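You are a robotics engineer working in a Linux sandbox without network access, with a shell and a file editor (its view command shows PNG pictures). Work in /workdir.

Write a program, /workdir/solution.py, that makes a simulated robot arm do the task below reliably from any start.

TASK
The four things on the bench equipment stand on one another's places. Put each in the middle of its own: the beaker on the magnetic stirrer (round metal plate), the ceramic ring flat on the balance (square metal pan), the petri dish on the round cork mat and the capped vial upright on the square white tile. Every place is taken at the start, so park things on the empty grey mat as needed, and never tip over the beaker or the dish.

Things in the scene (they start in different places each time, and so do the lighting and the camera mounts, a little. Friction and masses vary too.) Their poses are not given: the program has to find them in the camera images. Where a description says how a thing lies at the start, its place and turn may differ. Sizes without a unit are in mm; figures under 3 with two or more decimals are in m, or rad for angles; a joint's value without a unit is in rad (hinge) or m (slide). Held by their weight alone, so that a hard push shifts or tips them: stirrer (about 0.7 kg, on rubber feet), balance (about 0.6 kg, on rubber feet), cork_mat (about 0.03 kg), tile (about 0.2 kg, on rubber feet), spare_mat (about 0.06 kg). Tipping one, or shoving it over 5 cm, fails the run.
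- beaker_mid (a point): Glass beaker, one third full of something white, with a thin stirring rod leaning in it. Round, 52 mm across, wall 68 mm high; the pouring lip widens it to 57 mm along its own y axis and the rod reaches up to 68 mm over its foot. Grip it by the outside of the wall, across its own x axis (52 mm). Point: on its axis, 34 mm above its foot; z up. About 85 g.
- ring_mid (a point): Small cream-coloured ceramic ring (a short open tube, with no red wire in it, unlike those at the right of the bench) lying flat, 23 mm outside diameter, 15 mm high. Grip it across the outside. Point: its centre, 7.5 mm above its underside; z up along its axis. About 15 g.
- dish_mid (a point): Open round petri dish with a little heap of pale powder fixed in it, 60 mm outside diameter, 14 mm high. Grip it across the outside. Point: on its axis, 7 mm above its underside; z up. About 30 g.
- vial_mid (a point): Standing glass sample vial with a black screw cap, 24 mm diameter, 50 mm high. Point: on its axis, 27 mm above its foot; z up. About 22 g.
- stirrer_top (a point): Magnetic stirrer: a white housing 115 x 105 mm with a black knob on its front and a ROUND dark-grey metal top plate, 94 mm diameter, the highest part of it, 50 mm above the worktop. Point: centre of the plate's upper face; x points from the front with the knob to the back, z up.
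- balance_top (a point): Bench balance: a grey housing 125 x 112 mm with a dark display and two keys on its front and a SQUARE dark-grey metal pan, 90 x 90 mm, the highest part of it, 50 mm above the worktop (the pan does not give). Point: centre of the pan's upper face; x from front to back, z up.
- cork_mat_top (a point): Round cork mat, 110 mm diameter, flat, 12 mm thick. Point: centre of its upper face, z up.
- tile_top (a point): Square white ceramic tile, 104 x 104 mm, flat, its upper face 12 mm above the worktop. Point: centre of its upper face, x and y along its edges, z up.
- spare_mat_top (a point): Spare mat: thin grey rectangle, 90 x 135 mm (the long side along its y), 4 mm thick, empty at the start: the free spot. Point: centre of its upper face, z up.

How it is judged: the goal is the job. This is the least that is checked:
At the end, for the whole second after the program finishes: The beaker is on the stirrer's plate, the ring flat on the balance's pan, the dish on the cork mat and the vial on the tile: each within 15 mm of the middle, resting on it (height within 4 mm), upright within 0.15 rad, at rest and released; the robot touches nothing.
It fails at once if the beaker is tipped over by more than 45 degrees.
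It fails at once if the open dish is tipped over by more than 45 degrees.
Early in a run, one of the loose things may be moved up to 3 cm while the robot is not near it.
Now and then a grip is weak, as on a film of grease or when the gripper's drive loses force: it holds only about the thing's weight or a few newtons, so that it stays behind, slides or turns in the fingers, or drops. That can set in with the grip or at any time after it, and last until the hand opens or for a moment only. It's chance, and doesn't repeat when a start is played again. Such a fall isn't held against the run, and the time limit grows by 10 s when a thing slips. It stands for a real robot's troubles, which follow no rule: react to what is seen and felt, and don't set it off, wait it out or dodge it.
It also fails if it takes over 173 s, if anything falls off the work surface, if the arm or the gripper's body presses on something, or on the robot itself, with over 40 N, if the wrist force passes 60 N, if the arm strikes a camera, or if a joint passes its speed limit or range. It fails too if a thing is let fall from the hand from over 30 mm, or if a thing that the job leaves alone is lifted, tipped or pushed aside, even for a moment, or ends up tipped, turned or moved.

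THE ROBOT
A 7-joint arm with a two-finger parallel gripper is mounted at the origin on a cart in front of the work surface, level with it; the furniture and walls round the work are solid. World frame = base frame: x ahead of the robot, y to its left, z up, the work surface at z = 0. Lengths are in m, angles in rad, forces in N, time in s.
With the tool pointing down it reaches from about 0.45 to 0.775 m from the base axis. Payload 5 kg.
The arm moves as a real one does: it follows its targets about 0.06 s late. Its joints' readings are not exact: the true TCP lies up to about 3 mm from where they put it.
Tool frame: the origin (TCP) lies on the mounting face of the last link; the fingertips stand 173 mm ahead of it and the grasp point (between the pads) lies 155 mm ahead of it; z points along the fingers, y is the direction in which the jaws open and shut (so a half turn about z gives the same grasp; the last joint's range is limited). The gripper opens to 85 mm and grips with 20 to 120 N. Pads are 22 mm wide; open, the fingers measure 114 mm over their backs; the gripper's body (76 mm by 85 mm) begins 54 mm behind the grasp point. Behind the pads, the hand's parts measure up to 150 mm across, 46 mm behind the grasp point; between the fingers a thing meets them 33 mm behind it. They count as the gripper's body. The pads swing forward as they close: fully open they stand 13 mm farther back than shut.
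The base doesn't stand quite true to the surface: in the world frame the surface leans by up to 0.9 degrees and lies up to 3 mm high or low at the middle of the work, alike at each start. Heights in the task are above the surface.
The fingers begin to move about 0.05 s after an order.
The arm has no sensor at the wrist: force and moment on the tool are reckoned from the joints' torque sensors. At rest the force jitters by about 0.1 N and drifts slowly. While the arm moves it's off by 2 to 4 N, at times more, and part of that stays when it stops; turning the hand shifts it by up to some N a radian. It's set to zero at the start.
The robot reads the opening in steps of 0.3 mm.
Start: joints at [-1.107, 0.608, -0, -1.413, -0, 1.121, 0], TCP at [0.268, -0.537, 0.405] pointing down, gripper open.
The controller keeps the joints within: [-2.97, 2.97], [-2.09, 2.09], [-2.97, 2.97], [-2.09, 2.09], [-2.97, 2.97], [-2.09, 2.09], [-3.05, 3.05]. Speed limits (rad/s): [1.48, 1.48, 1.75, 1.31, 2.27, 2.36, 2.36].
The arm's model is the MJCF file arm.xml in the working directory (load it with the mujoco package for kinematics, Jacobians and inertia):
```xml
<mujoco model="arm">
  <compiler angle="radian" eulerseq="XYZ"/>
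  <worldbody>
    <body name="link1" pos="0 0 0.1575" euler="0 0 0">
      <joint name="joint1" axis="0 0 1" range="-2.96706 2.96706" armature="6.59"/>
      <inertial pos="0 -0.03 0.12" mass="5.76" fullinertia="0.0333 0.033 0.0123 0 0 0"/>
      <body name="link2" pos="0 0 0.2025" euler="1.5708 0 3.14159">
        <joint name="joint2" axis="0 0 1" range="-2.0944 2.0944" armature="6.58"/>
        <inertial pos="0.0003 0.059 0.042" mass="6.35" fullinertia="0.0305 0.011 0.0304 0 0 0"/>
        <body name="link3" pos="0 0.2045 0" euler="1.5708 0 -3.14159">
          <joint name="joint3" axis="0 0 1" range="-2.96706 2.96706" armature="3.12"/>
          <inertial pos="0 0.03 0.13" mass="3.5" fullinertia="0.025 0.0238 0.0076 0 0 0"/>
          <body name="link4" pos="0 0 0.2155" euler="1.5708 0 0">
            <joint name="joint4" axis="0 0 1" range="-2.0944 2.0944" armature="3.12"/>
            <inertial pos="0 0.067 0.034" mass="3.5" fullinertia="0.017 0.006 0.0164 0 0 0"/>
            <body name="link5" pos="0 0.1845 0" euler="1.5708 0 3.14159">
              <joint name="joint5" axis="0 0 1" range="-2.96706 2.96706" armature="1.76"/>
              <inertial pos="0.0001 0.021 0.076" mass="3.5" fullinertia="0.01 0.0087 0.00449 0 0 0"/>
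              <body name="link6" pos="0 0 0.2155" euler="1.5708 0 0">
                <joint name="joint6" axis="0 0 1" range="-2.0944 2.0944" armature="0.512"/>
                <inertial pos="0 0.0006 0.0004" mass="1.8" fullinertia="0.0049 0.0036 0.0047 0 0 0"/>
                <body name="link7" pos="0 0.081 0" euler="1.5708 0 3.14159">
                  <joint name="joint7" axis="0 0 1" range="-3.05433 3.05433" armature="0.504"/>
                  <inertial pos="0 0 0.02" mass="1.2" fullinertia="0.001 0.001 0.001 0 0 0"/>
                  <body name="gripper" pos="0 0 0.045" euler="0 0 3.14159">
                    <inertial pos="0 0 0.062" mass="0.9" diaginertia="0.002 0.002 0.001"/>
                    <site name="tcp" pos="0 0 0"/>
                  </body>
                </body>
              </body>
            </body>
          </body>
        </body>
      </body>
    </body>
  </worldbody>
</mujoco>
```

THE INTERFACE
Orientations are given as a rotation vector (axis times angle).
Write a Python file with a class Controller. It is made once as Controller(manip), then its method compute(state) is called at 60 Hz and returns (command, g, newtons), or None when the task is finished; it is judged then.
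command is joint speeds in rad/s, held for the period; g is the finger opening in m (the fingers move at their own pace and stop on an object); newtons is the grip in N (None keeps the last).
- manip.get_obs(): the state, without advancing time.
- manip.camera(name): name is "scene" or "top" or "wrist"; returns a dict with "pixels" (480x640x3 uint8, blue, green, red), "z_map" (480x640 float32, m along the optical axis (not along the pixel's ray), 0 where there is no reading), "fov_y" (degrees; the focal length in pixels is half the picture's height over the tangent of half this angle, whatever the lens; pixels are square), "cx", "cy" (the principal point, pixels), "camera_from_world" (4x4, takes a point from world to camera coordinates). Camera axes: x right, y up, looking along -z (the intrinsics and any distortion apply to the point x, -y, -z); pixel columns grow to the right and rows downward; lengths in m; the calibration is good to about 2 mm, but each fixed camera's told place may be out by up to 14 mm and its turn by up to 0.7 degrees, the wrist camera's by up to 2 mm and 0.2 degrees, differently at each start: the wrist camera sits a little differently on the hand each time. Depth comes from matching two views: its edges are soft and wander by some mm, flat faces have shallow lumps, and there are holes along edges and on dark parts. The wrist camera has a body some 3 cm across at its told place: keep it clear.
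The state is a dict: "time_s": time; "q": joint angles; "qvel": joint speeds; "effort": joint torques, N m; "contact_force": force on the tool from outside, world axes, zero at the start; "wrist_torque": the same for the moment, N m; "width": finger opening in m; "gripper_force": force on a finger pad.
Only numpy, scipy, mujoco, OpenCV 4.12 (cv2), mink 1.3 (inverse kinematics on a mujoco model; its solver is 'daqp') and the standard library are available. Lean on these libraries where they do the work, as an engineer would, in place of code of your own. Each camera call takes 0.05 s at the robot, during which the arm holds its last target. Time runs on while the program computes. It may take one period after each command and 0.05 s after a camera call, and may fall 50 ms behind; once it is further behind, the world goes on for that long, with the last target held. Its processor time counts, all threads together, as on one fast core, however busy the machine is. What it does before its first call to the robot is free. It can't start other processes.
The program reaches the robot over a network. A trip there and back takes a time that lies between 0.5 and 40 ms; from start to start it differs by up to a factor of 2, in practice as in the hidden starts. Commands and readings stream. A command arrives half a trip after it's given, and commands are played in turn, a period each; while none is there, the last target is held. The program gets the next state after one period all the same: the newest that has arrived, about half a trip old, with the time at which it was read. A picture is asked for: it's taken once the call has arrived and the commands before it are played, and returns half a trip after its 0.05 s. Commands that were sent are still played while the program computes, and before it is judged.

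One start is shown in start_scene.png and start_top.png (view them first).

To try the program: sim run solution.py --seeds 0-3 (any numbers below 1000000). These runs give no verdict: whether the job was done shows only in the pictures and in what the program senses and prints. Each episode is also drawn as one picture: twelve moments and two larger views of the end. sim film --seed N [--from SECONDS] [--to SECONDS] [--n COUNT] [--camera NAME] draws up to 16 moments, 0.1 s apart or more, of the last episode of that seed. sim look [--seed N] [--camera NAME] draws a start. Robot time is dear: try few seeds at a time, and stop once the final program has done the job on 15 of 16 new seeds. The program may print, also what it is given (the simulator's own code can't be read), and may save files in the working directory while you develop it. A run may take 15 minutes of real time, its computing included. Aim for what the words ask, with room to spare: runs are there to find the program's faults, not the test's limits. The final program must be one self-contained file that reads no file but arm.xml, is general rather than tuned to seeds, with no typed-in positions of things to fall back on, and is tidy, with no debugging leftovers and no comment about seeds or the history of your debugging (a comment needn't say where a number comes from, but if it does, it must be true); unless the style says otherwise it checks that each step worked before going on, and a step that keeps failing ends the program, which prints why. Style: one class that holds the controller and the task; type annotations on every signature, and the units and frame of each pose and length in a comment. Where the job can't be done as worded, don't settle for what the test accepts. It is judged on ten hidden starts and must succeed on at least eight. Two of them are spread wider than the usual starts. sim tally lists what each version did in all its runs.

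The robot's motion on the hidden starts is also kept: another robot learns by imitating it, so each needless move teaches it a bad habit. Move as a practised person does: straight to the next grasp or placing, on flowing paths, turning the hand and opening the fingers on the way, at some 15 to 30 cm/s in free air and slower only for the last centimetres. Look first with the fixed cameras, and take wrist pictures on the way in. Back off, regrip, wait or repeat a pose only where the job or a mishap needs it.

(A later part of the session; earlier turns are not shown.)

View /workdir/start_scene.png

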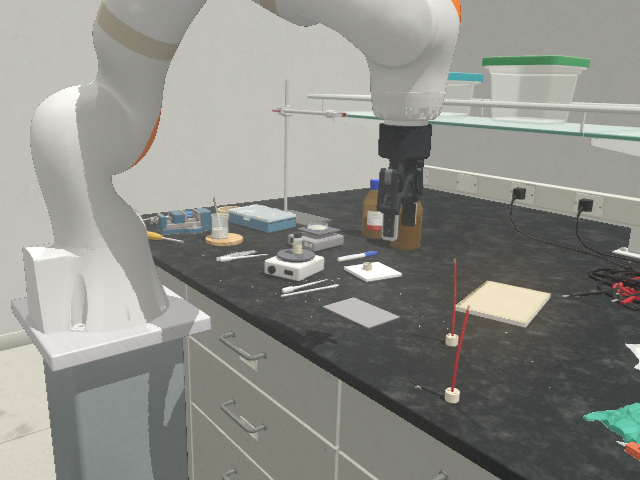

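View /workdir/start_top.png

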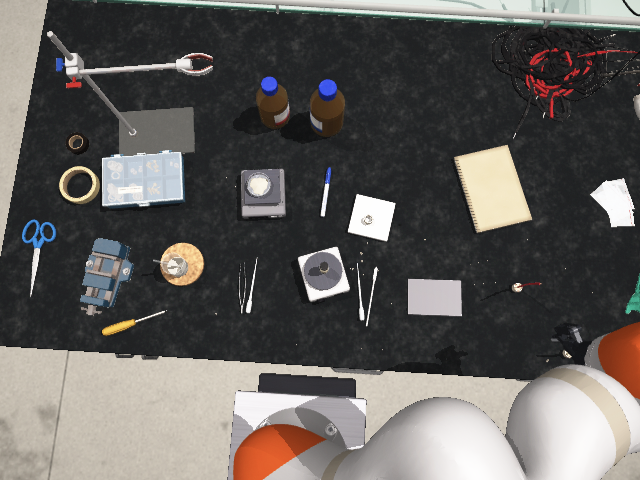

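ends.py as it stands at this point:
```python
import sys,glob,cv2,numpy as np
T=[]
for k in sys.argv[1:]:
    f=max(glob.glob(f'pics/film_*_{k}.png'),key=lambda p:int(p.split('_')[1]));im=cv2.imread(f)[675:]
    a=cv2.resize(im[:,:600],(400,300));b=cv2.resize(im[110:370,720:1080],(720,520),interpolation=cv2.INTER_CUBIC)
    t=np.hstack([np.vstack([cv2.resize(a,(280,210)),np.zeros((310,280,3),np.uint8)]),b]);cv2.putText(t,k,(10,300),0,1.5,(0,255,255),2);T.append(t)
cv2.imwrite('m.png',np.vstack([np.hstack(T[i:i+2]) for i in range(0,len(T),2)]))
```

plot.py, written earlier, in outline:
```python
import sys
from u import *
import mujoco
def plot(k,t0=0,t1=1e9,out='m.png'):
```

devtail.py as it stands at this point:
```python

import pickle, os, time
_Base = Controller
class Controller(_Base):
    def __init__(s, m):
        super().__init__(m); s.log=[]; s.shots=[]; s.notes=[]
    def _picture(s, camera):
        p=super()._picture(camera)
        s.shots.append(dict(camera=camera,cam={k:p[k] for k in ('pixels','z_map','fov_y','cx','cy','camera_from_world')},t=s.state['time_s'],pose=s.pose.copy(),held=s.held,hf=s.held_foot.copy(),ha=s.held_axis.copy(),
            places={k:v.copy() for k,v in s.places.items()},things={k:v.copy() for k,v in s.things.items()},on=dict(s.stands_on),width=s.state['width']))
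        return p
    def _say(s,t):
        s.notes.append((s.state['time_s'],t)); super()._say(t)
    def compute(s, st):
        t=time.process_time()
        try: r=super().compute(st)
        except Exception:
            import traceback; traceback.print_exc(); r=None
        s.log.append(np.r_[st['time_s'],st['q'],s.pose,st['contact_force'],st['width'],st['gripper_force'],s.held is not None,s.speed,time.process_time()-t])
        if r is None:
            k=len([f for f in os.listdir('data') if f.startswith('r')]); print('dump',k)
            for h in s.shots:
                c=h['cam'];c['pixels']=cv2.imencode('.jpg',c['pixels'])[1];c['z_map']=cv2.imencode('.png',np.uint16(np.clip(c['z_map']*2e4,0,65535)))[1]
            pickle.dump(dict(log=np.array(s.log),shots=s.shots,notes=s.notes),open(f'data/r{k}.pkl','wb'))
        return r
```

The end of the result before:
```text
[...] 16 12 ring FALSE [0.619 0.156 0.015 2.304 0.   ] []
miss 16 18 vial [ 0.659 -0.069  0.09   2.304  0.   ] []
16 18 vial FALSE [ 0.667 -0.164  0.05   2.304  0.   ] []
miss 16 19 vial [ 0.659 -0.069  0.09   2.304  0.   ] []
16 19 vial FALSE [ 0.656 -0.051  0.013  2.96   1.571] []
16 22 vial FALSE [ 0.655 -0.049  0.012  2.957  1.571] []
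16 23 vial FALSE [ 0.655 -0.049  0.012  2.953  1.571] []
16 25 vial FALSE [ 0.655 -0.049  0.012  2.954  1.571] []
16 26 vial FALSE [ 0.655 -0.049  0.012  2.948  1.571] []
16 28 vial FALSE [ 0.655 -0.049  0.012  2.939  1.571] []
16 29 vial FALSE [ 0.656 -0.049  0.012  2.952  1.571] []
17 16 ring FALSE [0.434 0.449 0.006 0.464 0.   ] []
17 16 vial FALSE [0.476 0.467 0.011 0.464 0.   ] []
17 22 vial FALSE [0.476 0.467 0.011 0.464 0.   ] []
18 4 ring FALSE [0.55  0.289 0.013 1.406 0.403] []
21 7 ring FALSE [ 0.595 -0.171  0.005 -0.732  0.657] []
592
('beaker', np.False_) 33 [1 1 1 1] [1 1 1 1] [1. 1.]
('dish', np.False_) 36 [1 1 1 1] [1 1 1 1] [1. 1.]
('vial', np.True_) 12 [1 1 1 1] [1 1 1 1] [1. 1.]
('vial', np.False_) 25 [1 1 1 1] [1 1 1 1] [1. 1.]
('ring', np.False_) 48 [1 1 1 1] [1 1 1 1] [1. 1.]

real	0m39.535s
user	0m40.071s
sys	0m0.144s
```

```bash
cd /workdir && grep -n "percentile(over" solution.py; md5sum solution.py; sim run solution.py --seeds 112-115 && python ends.py 112 113 114 115
```

View /workdir/m.png

```text
1112:                or len(over) < 10 or np.percentile(over, 65) > self._top(name, thing) + 0.003):
dca430331e38ae0d9453cee01bcfbf8f  solution.py
seed 112: ran (30.08 s, 0.25 s of it while the program computed)
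  peaks (forces smoothed over 0.04 s; joint_speed as a share of its limit): {'wrist_N': 9.73, 'joint_speed': 0.69}
  printed:
      0.00 s  ring to spare
      5.96 s  dish to cork
     10.24 s  beaker to stirrer
     16.23 s  vial to tile
     21.64 s  ring to balance
     28.78 s  all four things stand on their own places
seed 113: ran (29.82 s, 0.24 s of it while the program computed)
  peaks (forces smoothed over 0.04 s; joint_speed as a share of its limit): {'wrist_N': 16.2, 'joint_speed': 0.69}
  printed:
      0.00 s  beaker to spare
      6.53 s  dish to cork
     10.88 s  ring to balance
     14.82 s  vial to tile
     20.42 s  beaker to stirrer
     28.52 s  all four things stand on their own places
seed 114: ran (26.82 s, 0.24 s of it while the program computed)
  peaks (forces smoothed over 0.04 s; joint_speed as a share of its limit): {'wrist_N': 11.01, 'joint_speed': 0.7}
  printed:
      0.00 s  ring to spare
      5.15 s  dish to cork
      9.94 s  beaker to stirrer
     15.14 s  vial to tile
     20.68 s  ring to balance
     25.52 s  all four things stand on their own places
seed 115: ran (30.24 s, 0.26 s of it while the program computed)
  peaks (forces smoothed over 0.04 s; joint_speed as a share of its limit): {'wrist_N': 12.41, 'joint_speed': 0.7}
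  printed:
      0.00 s  vial to spare
      5.53 s  beaker to stirrer
     11.07 s  vial to tile
     16.71 s  ring to spare
     20.49 s  dish to cork
     24.73 s  ring to balance
     28.94 s  all four things stand on their own places
seed 112 drawn, picture: /workdir/pics/film_85_112.png
seed 113 drawn, picture: /workdir/pics/film_85_113.png
seed 114 drawn, picture: /workdir/pics/film_85_114.png
seed 115 drawn, picture: /workdir/pics/film_85_115.png
4 run
```

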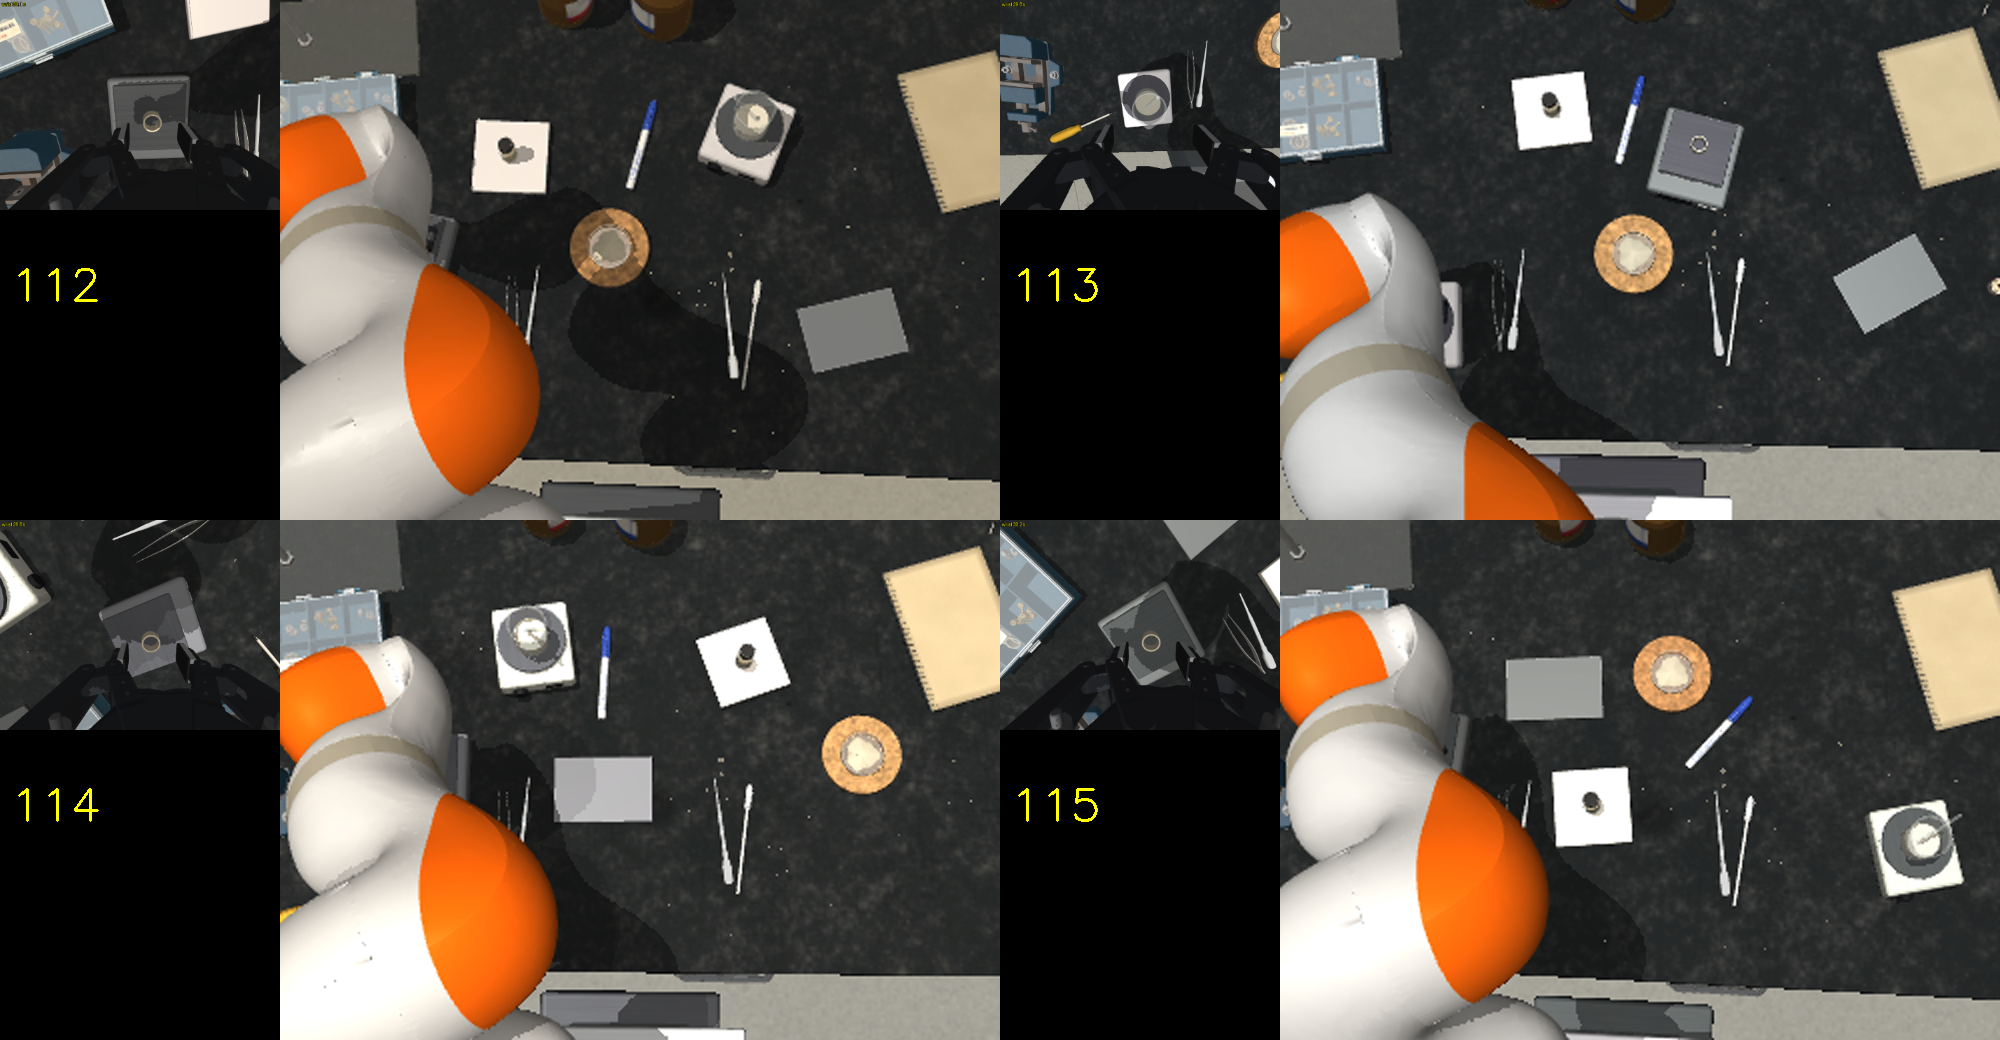

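```bash
cd /workdir && sim run solution.py --seeds 116-119 && python ends.py 116 117 118 119
```

View /workdir/m.png

```text
seed 116: ran (32.64 s, 0.26 s of it while the program computed)
  peaks (forces smoothed over 0.04 s; joint_speed as a share of its limit): {'wrist_N': 12.83, 'joint_speed': 0.71}
  printed:
      0.00 s  vial to spare
      5.83 s  ring to balance
     10.37 s  vial to tile
     16.31 s  dish to spare
     20.79 s  beaker to stirrer
     26.38 s  dish to cork
     31.34 s  all four things stand on their own places
seed 117: ran (43.61 s, 0.28 s of it while the program computed)
  peaks (forces smoothed over 0.04 s; joint_speed as a share of its limit): {'wrist_N': 12.96, 'joint_speed': 0.61}
  printed:
      0.00 s  ring to spare
      2.03 s  ring: not where it was
     12.82 s  dish to cork
     17.12 s  ring to balance
     21.15 s  beaker to spare
     28.06 s  vial to tile
     34.22 s  beaker to stirrer
     42.31 s  all four things stand on their own places
seed 118: ran (37.81 s, 0.3 s of it while the program computed)
  peaks (forces smoothed over 0.04 s; joint_speed as a share of its limit): {'wrist_N': 11.6, 'joint_speed': 0.59}
  printed:
      0.00 s  ring to spare
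      7.24 s  vial to tile
     12.74 s  ring to balance
     20.25 s  beaker to spare
     26.24 s  dish to cork
     30.50 s  beaker to stirrer
     36.51 s  all four things stand on their own places
seed 119: ran (32.23 s, 0.28 s of it while the program computed)
  peaks (forces smoothed over 0.04 s; joint_speed as a share of its limit): {'wrist_N': 10.25, 'joint_speed': 0.66}
  printed:
      0.00 s  ring to spare
      4.72 s  vial to tile
      9.75 s  ring to balance
     13.83 s  beaker to spare
     18.77 s  dish to cork
     24.15 s  beaker to stirrer
     30.93 s  all four things stand on their own places
seed 116 drawn, picture: /workdir/pics/film_89_116.png
seed 117 drawn, picture: /workdir/pics/film_89_117.png
seed 118 drawn, picture: /workdir/pics/film_89_118.png
seed 119 drawn, picture: /workdir/pics/film_89_119.png
4 run
```

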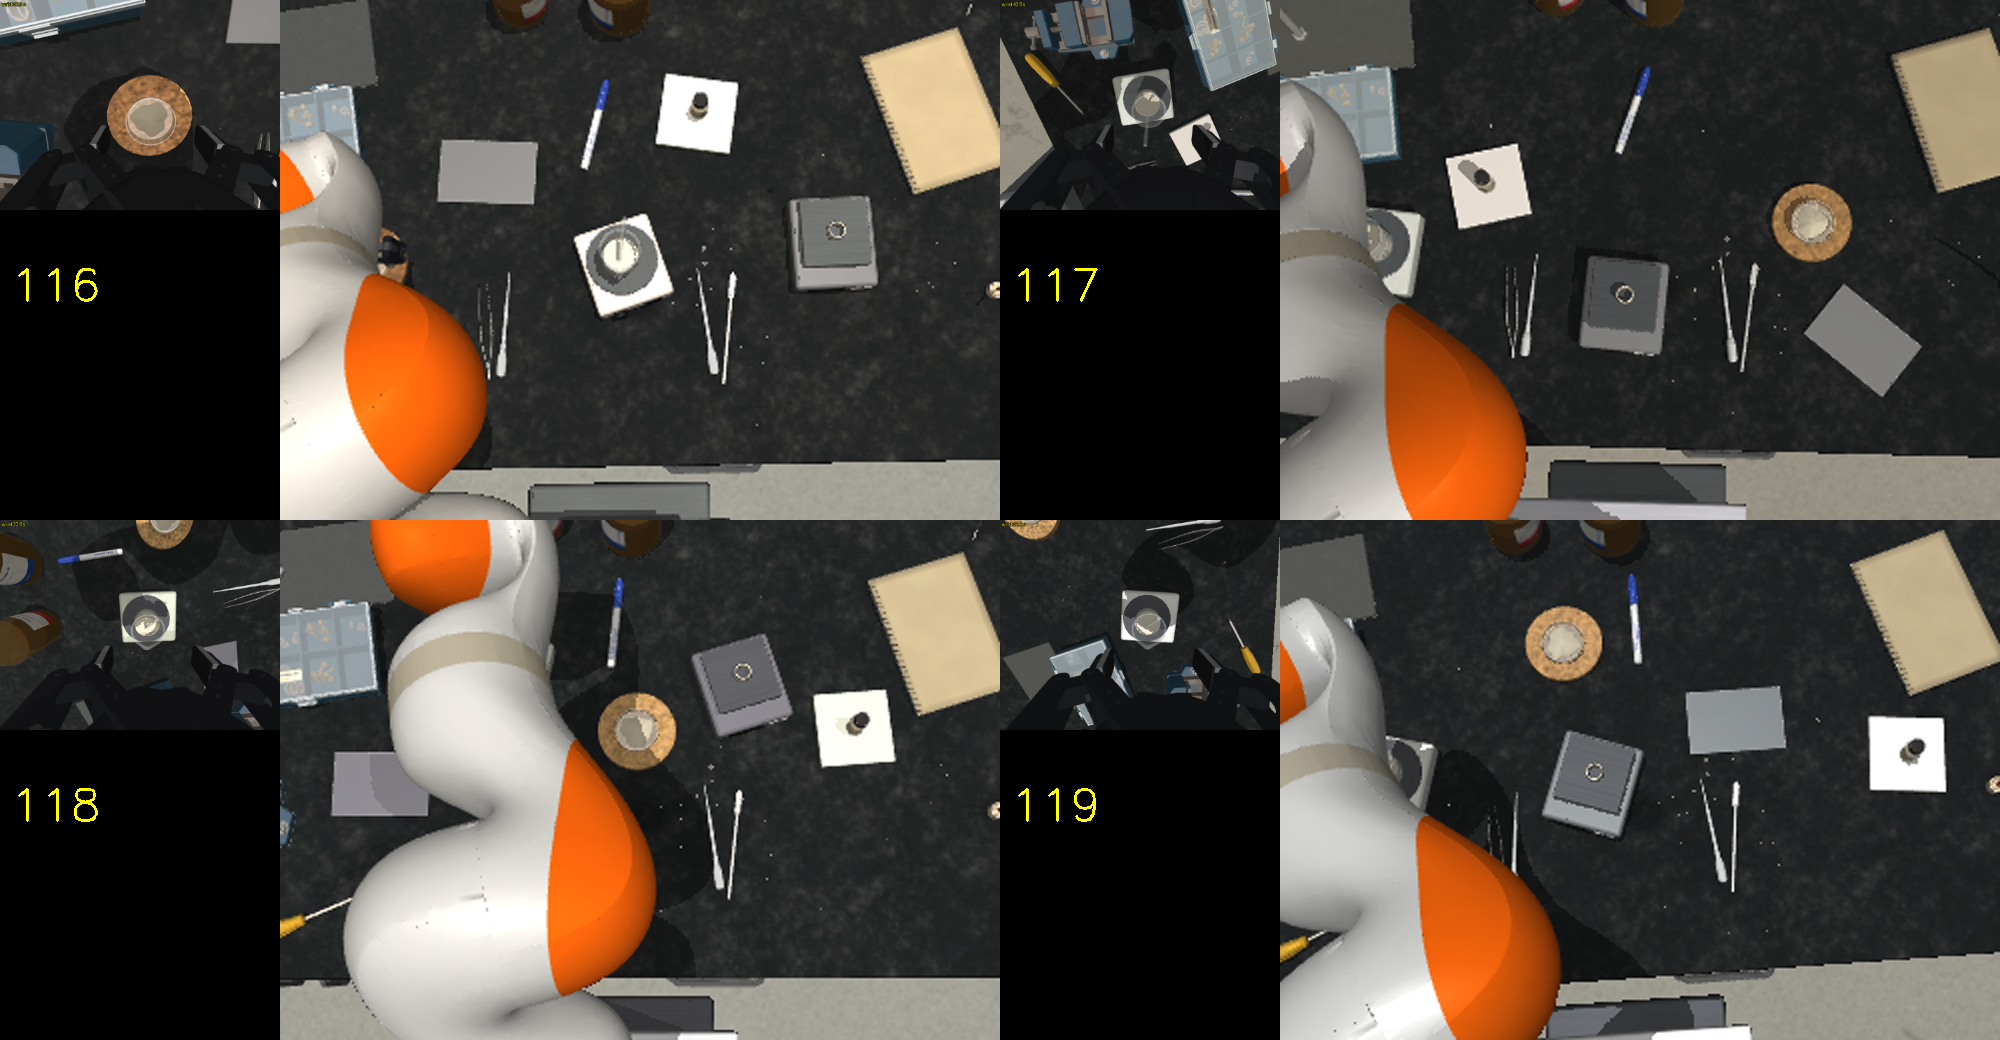

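```bash
cd /workdir && cat dbg.py devtail.py > dev.py && sed -i "s/        if r is None:/        if st['time_s']>10.5: r=None\n        if r is None:/" dev.py && sim run dev.py --seeds 117 && python -c "
from plot import *
shots(27,[1,2,3,5,6,7],full=True)
for s in load(27)['shots']: print(s['camera'],s['t'],s['pose'].round(3),s['things'].get('ring'))"
```

View /workdir/m2.png

```text
seed 117: ran (11.82 s, 0.24 s of it while the program computed)
  peaks (forces smoothed over 0.04 s; joint_speed as a share of its limit): {'wrist_N': 3.68, 'joint_speed': 0.61}
  printed:
      0.00 s  ring to spare
      1.99 s    DBG cork 1.36 [  6.5 -11.5   0. ]
      1.99 s    DBG ring template 0.0 0.12
      1.99 s    DBG ring template 1.6 0.01
      1.99 s  ring: not where it was
      2.44 s    DBG cork 1.30 [ 0.5  0.5 -0. ]
      2.44 s    DBG ring template 0.0 0.12
      2.44 s    DBG ring template 1.6 0.09
      4.13 s    DBG ring template 0.0 0.30
      4.13 s    DBG ring fit 0.56 [222.1   5.3 -13. ] tilt 0.93
      4.13 s    DBG ring template 1.6 0.53
      4.13 s    DBG ring fit 0.48 [ 20.5 -58.   14.2] tilt 1.41
      6.95 s    DBG cork 0.77 [-10.    0.5  -3.3]
      6.95 s    DBG ring template 0.0 0.10
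      6.95 s    DBG ring template 1.6 0.09
      9.17 s    DBG cork 1.47 [ 9.5 -2.5  3.8]
      9.17 s    DBG ring template 0.0 0.75
      9.17 s    DBG ring fit 0.98 [ 41.3 -44.   -4.6] tilt 0.06
      9.93 s    DBG cork 1.55 [ 0.5  0.5 -0.1]
      9.93 s    DBG ring template 0.0 0.88
      9.93 s    DBG ring fit 0.96 [0.5 1.  2.2] tilt 0.04
    dump 27
seed 117 drawn, picture: /workdir/pics/film_90_117.png
1 run
wrist 0.0 [ 0.268 -0.537  0.232 -1.107  0.     0.085] None
top 0.0 [ 0.268 -0.537  0.232 -1.107  0.     0.085] None
wrist 1.9917 [ 0.531 -0.284  0.081 -1.107  0.     0.051] [ 0.55  -0.266  0.012  0.     0.   ]
wrist 2.4417 [ 0.531 -0.284  0.081 -1.107  0.     0.051] [ 0.5565 -0.2775  0.012   0.      0.    ]
top 2.4417 [ 0.531 -0.284  0.081 -1.107  0.     0.051] [ 0.5565 -0.2775  0.012   0.      0.    ]
wrist 4.1333 [ 0.45   0.014  0.22  -1.107  0.     0.085] [0.41118035 0.01318312 0.012      0.         0.        ]
wrist 6.95 [ 0.277 -0.637  0.22  -1.107  0.     0.085] [ 0.27723894 -0.63679057  0.012       0.          0.        ]
wrist 9.1667 [ 0.512 -0.188  0.22  -1.107  0.     0.085] [ 0.5117652 -0.188064   0.012      0.         0.       ]
wrist 9.9333 [ 0.544 -0.222  0.094 -1.107  0.     0.051] [ 0.55337592 -0.23183204  0.00743517  0.          0.        ]
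```

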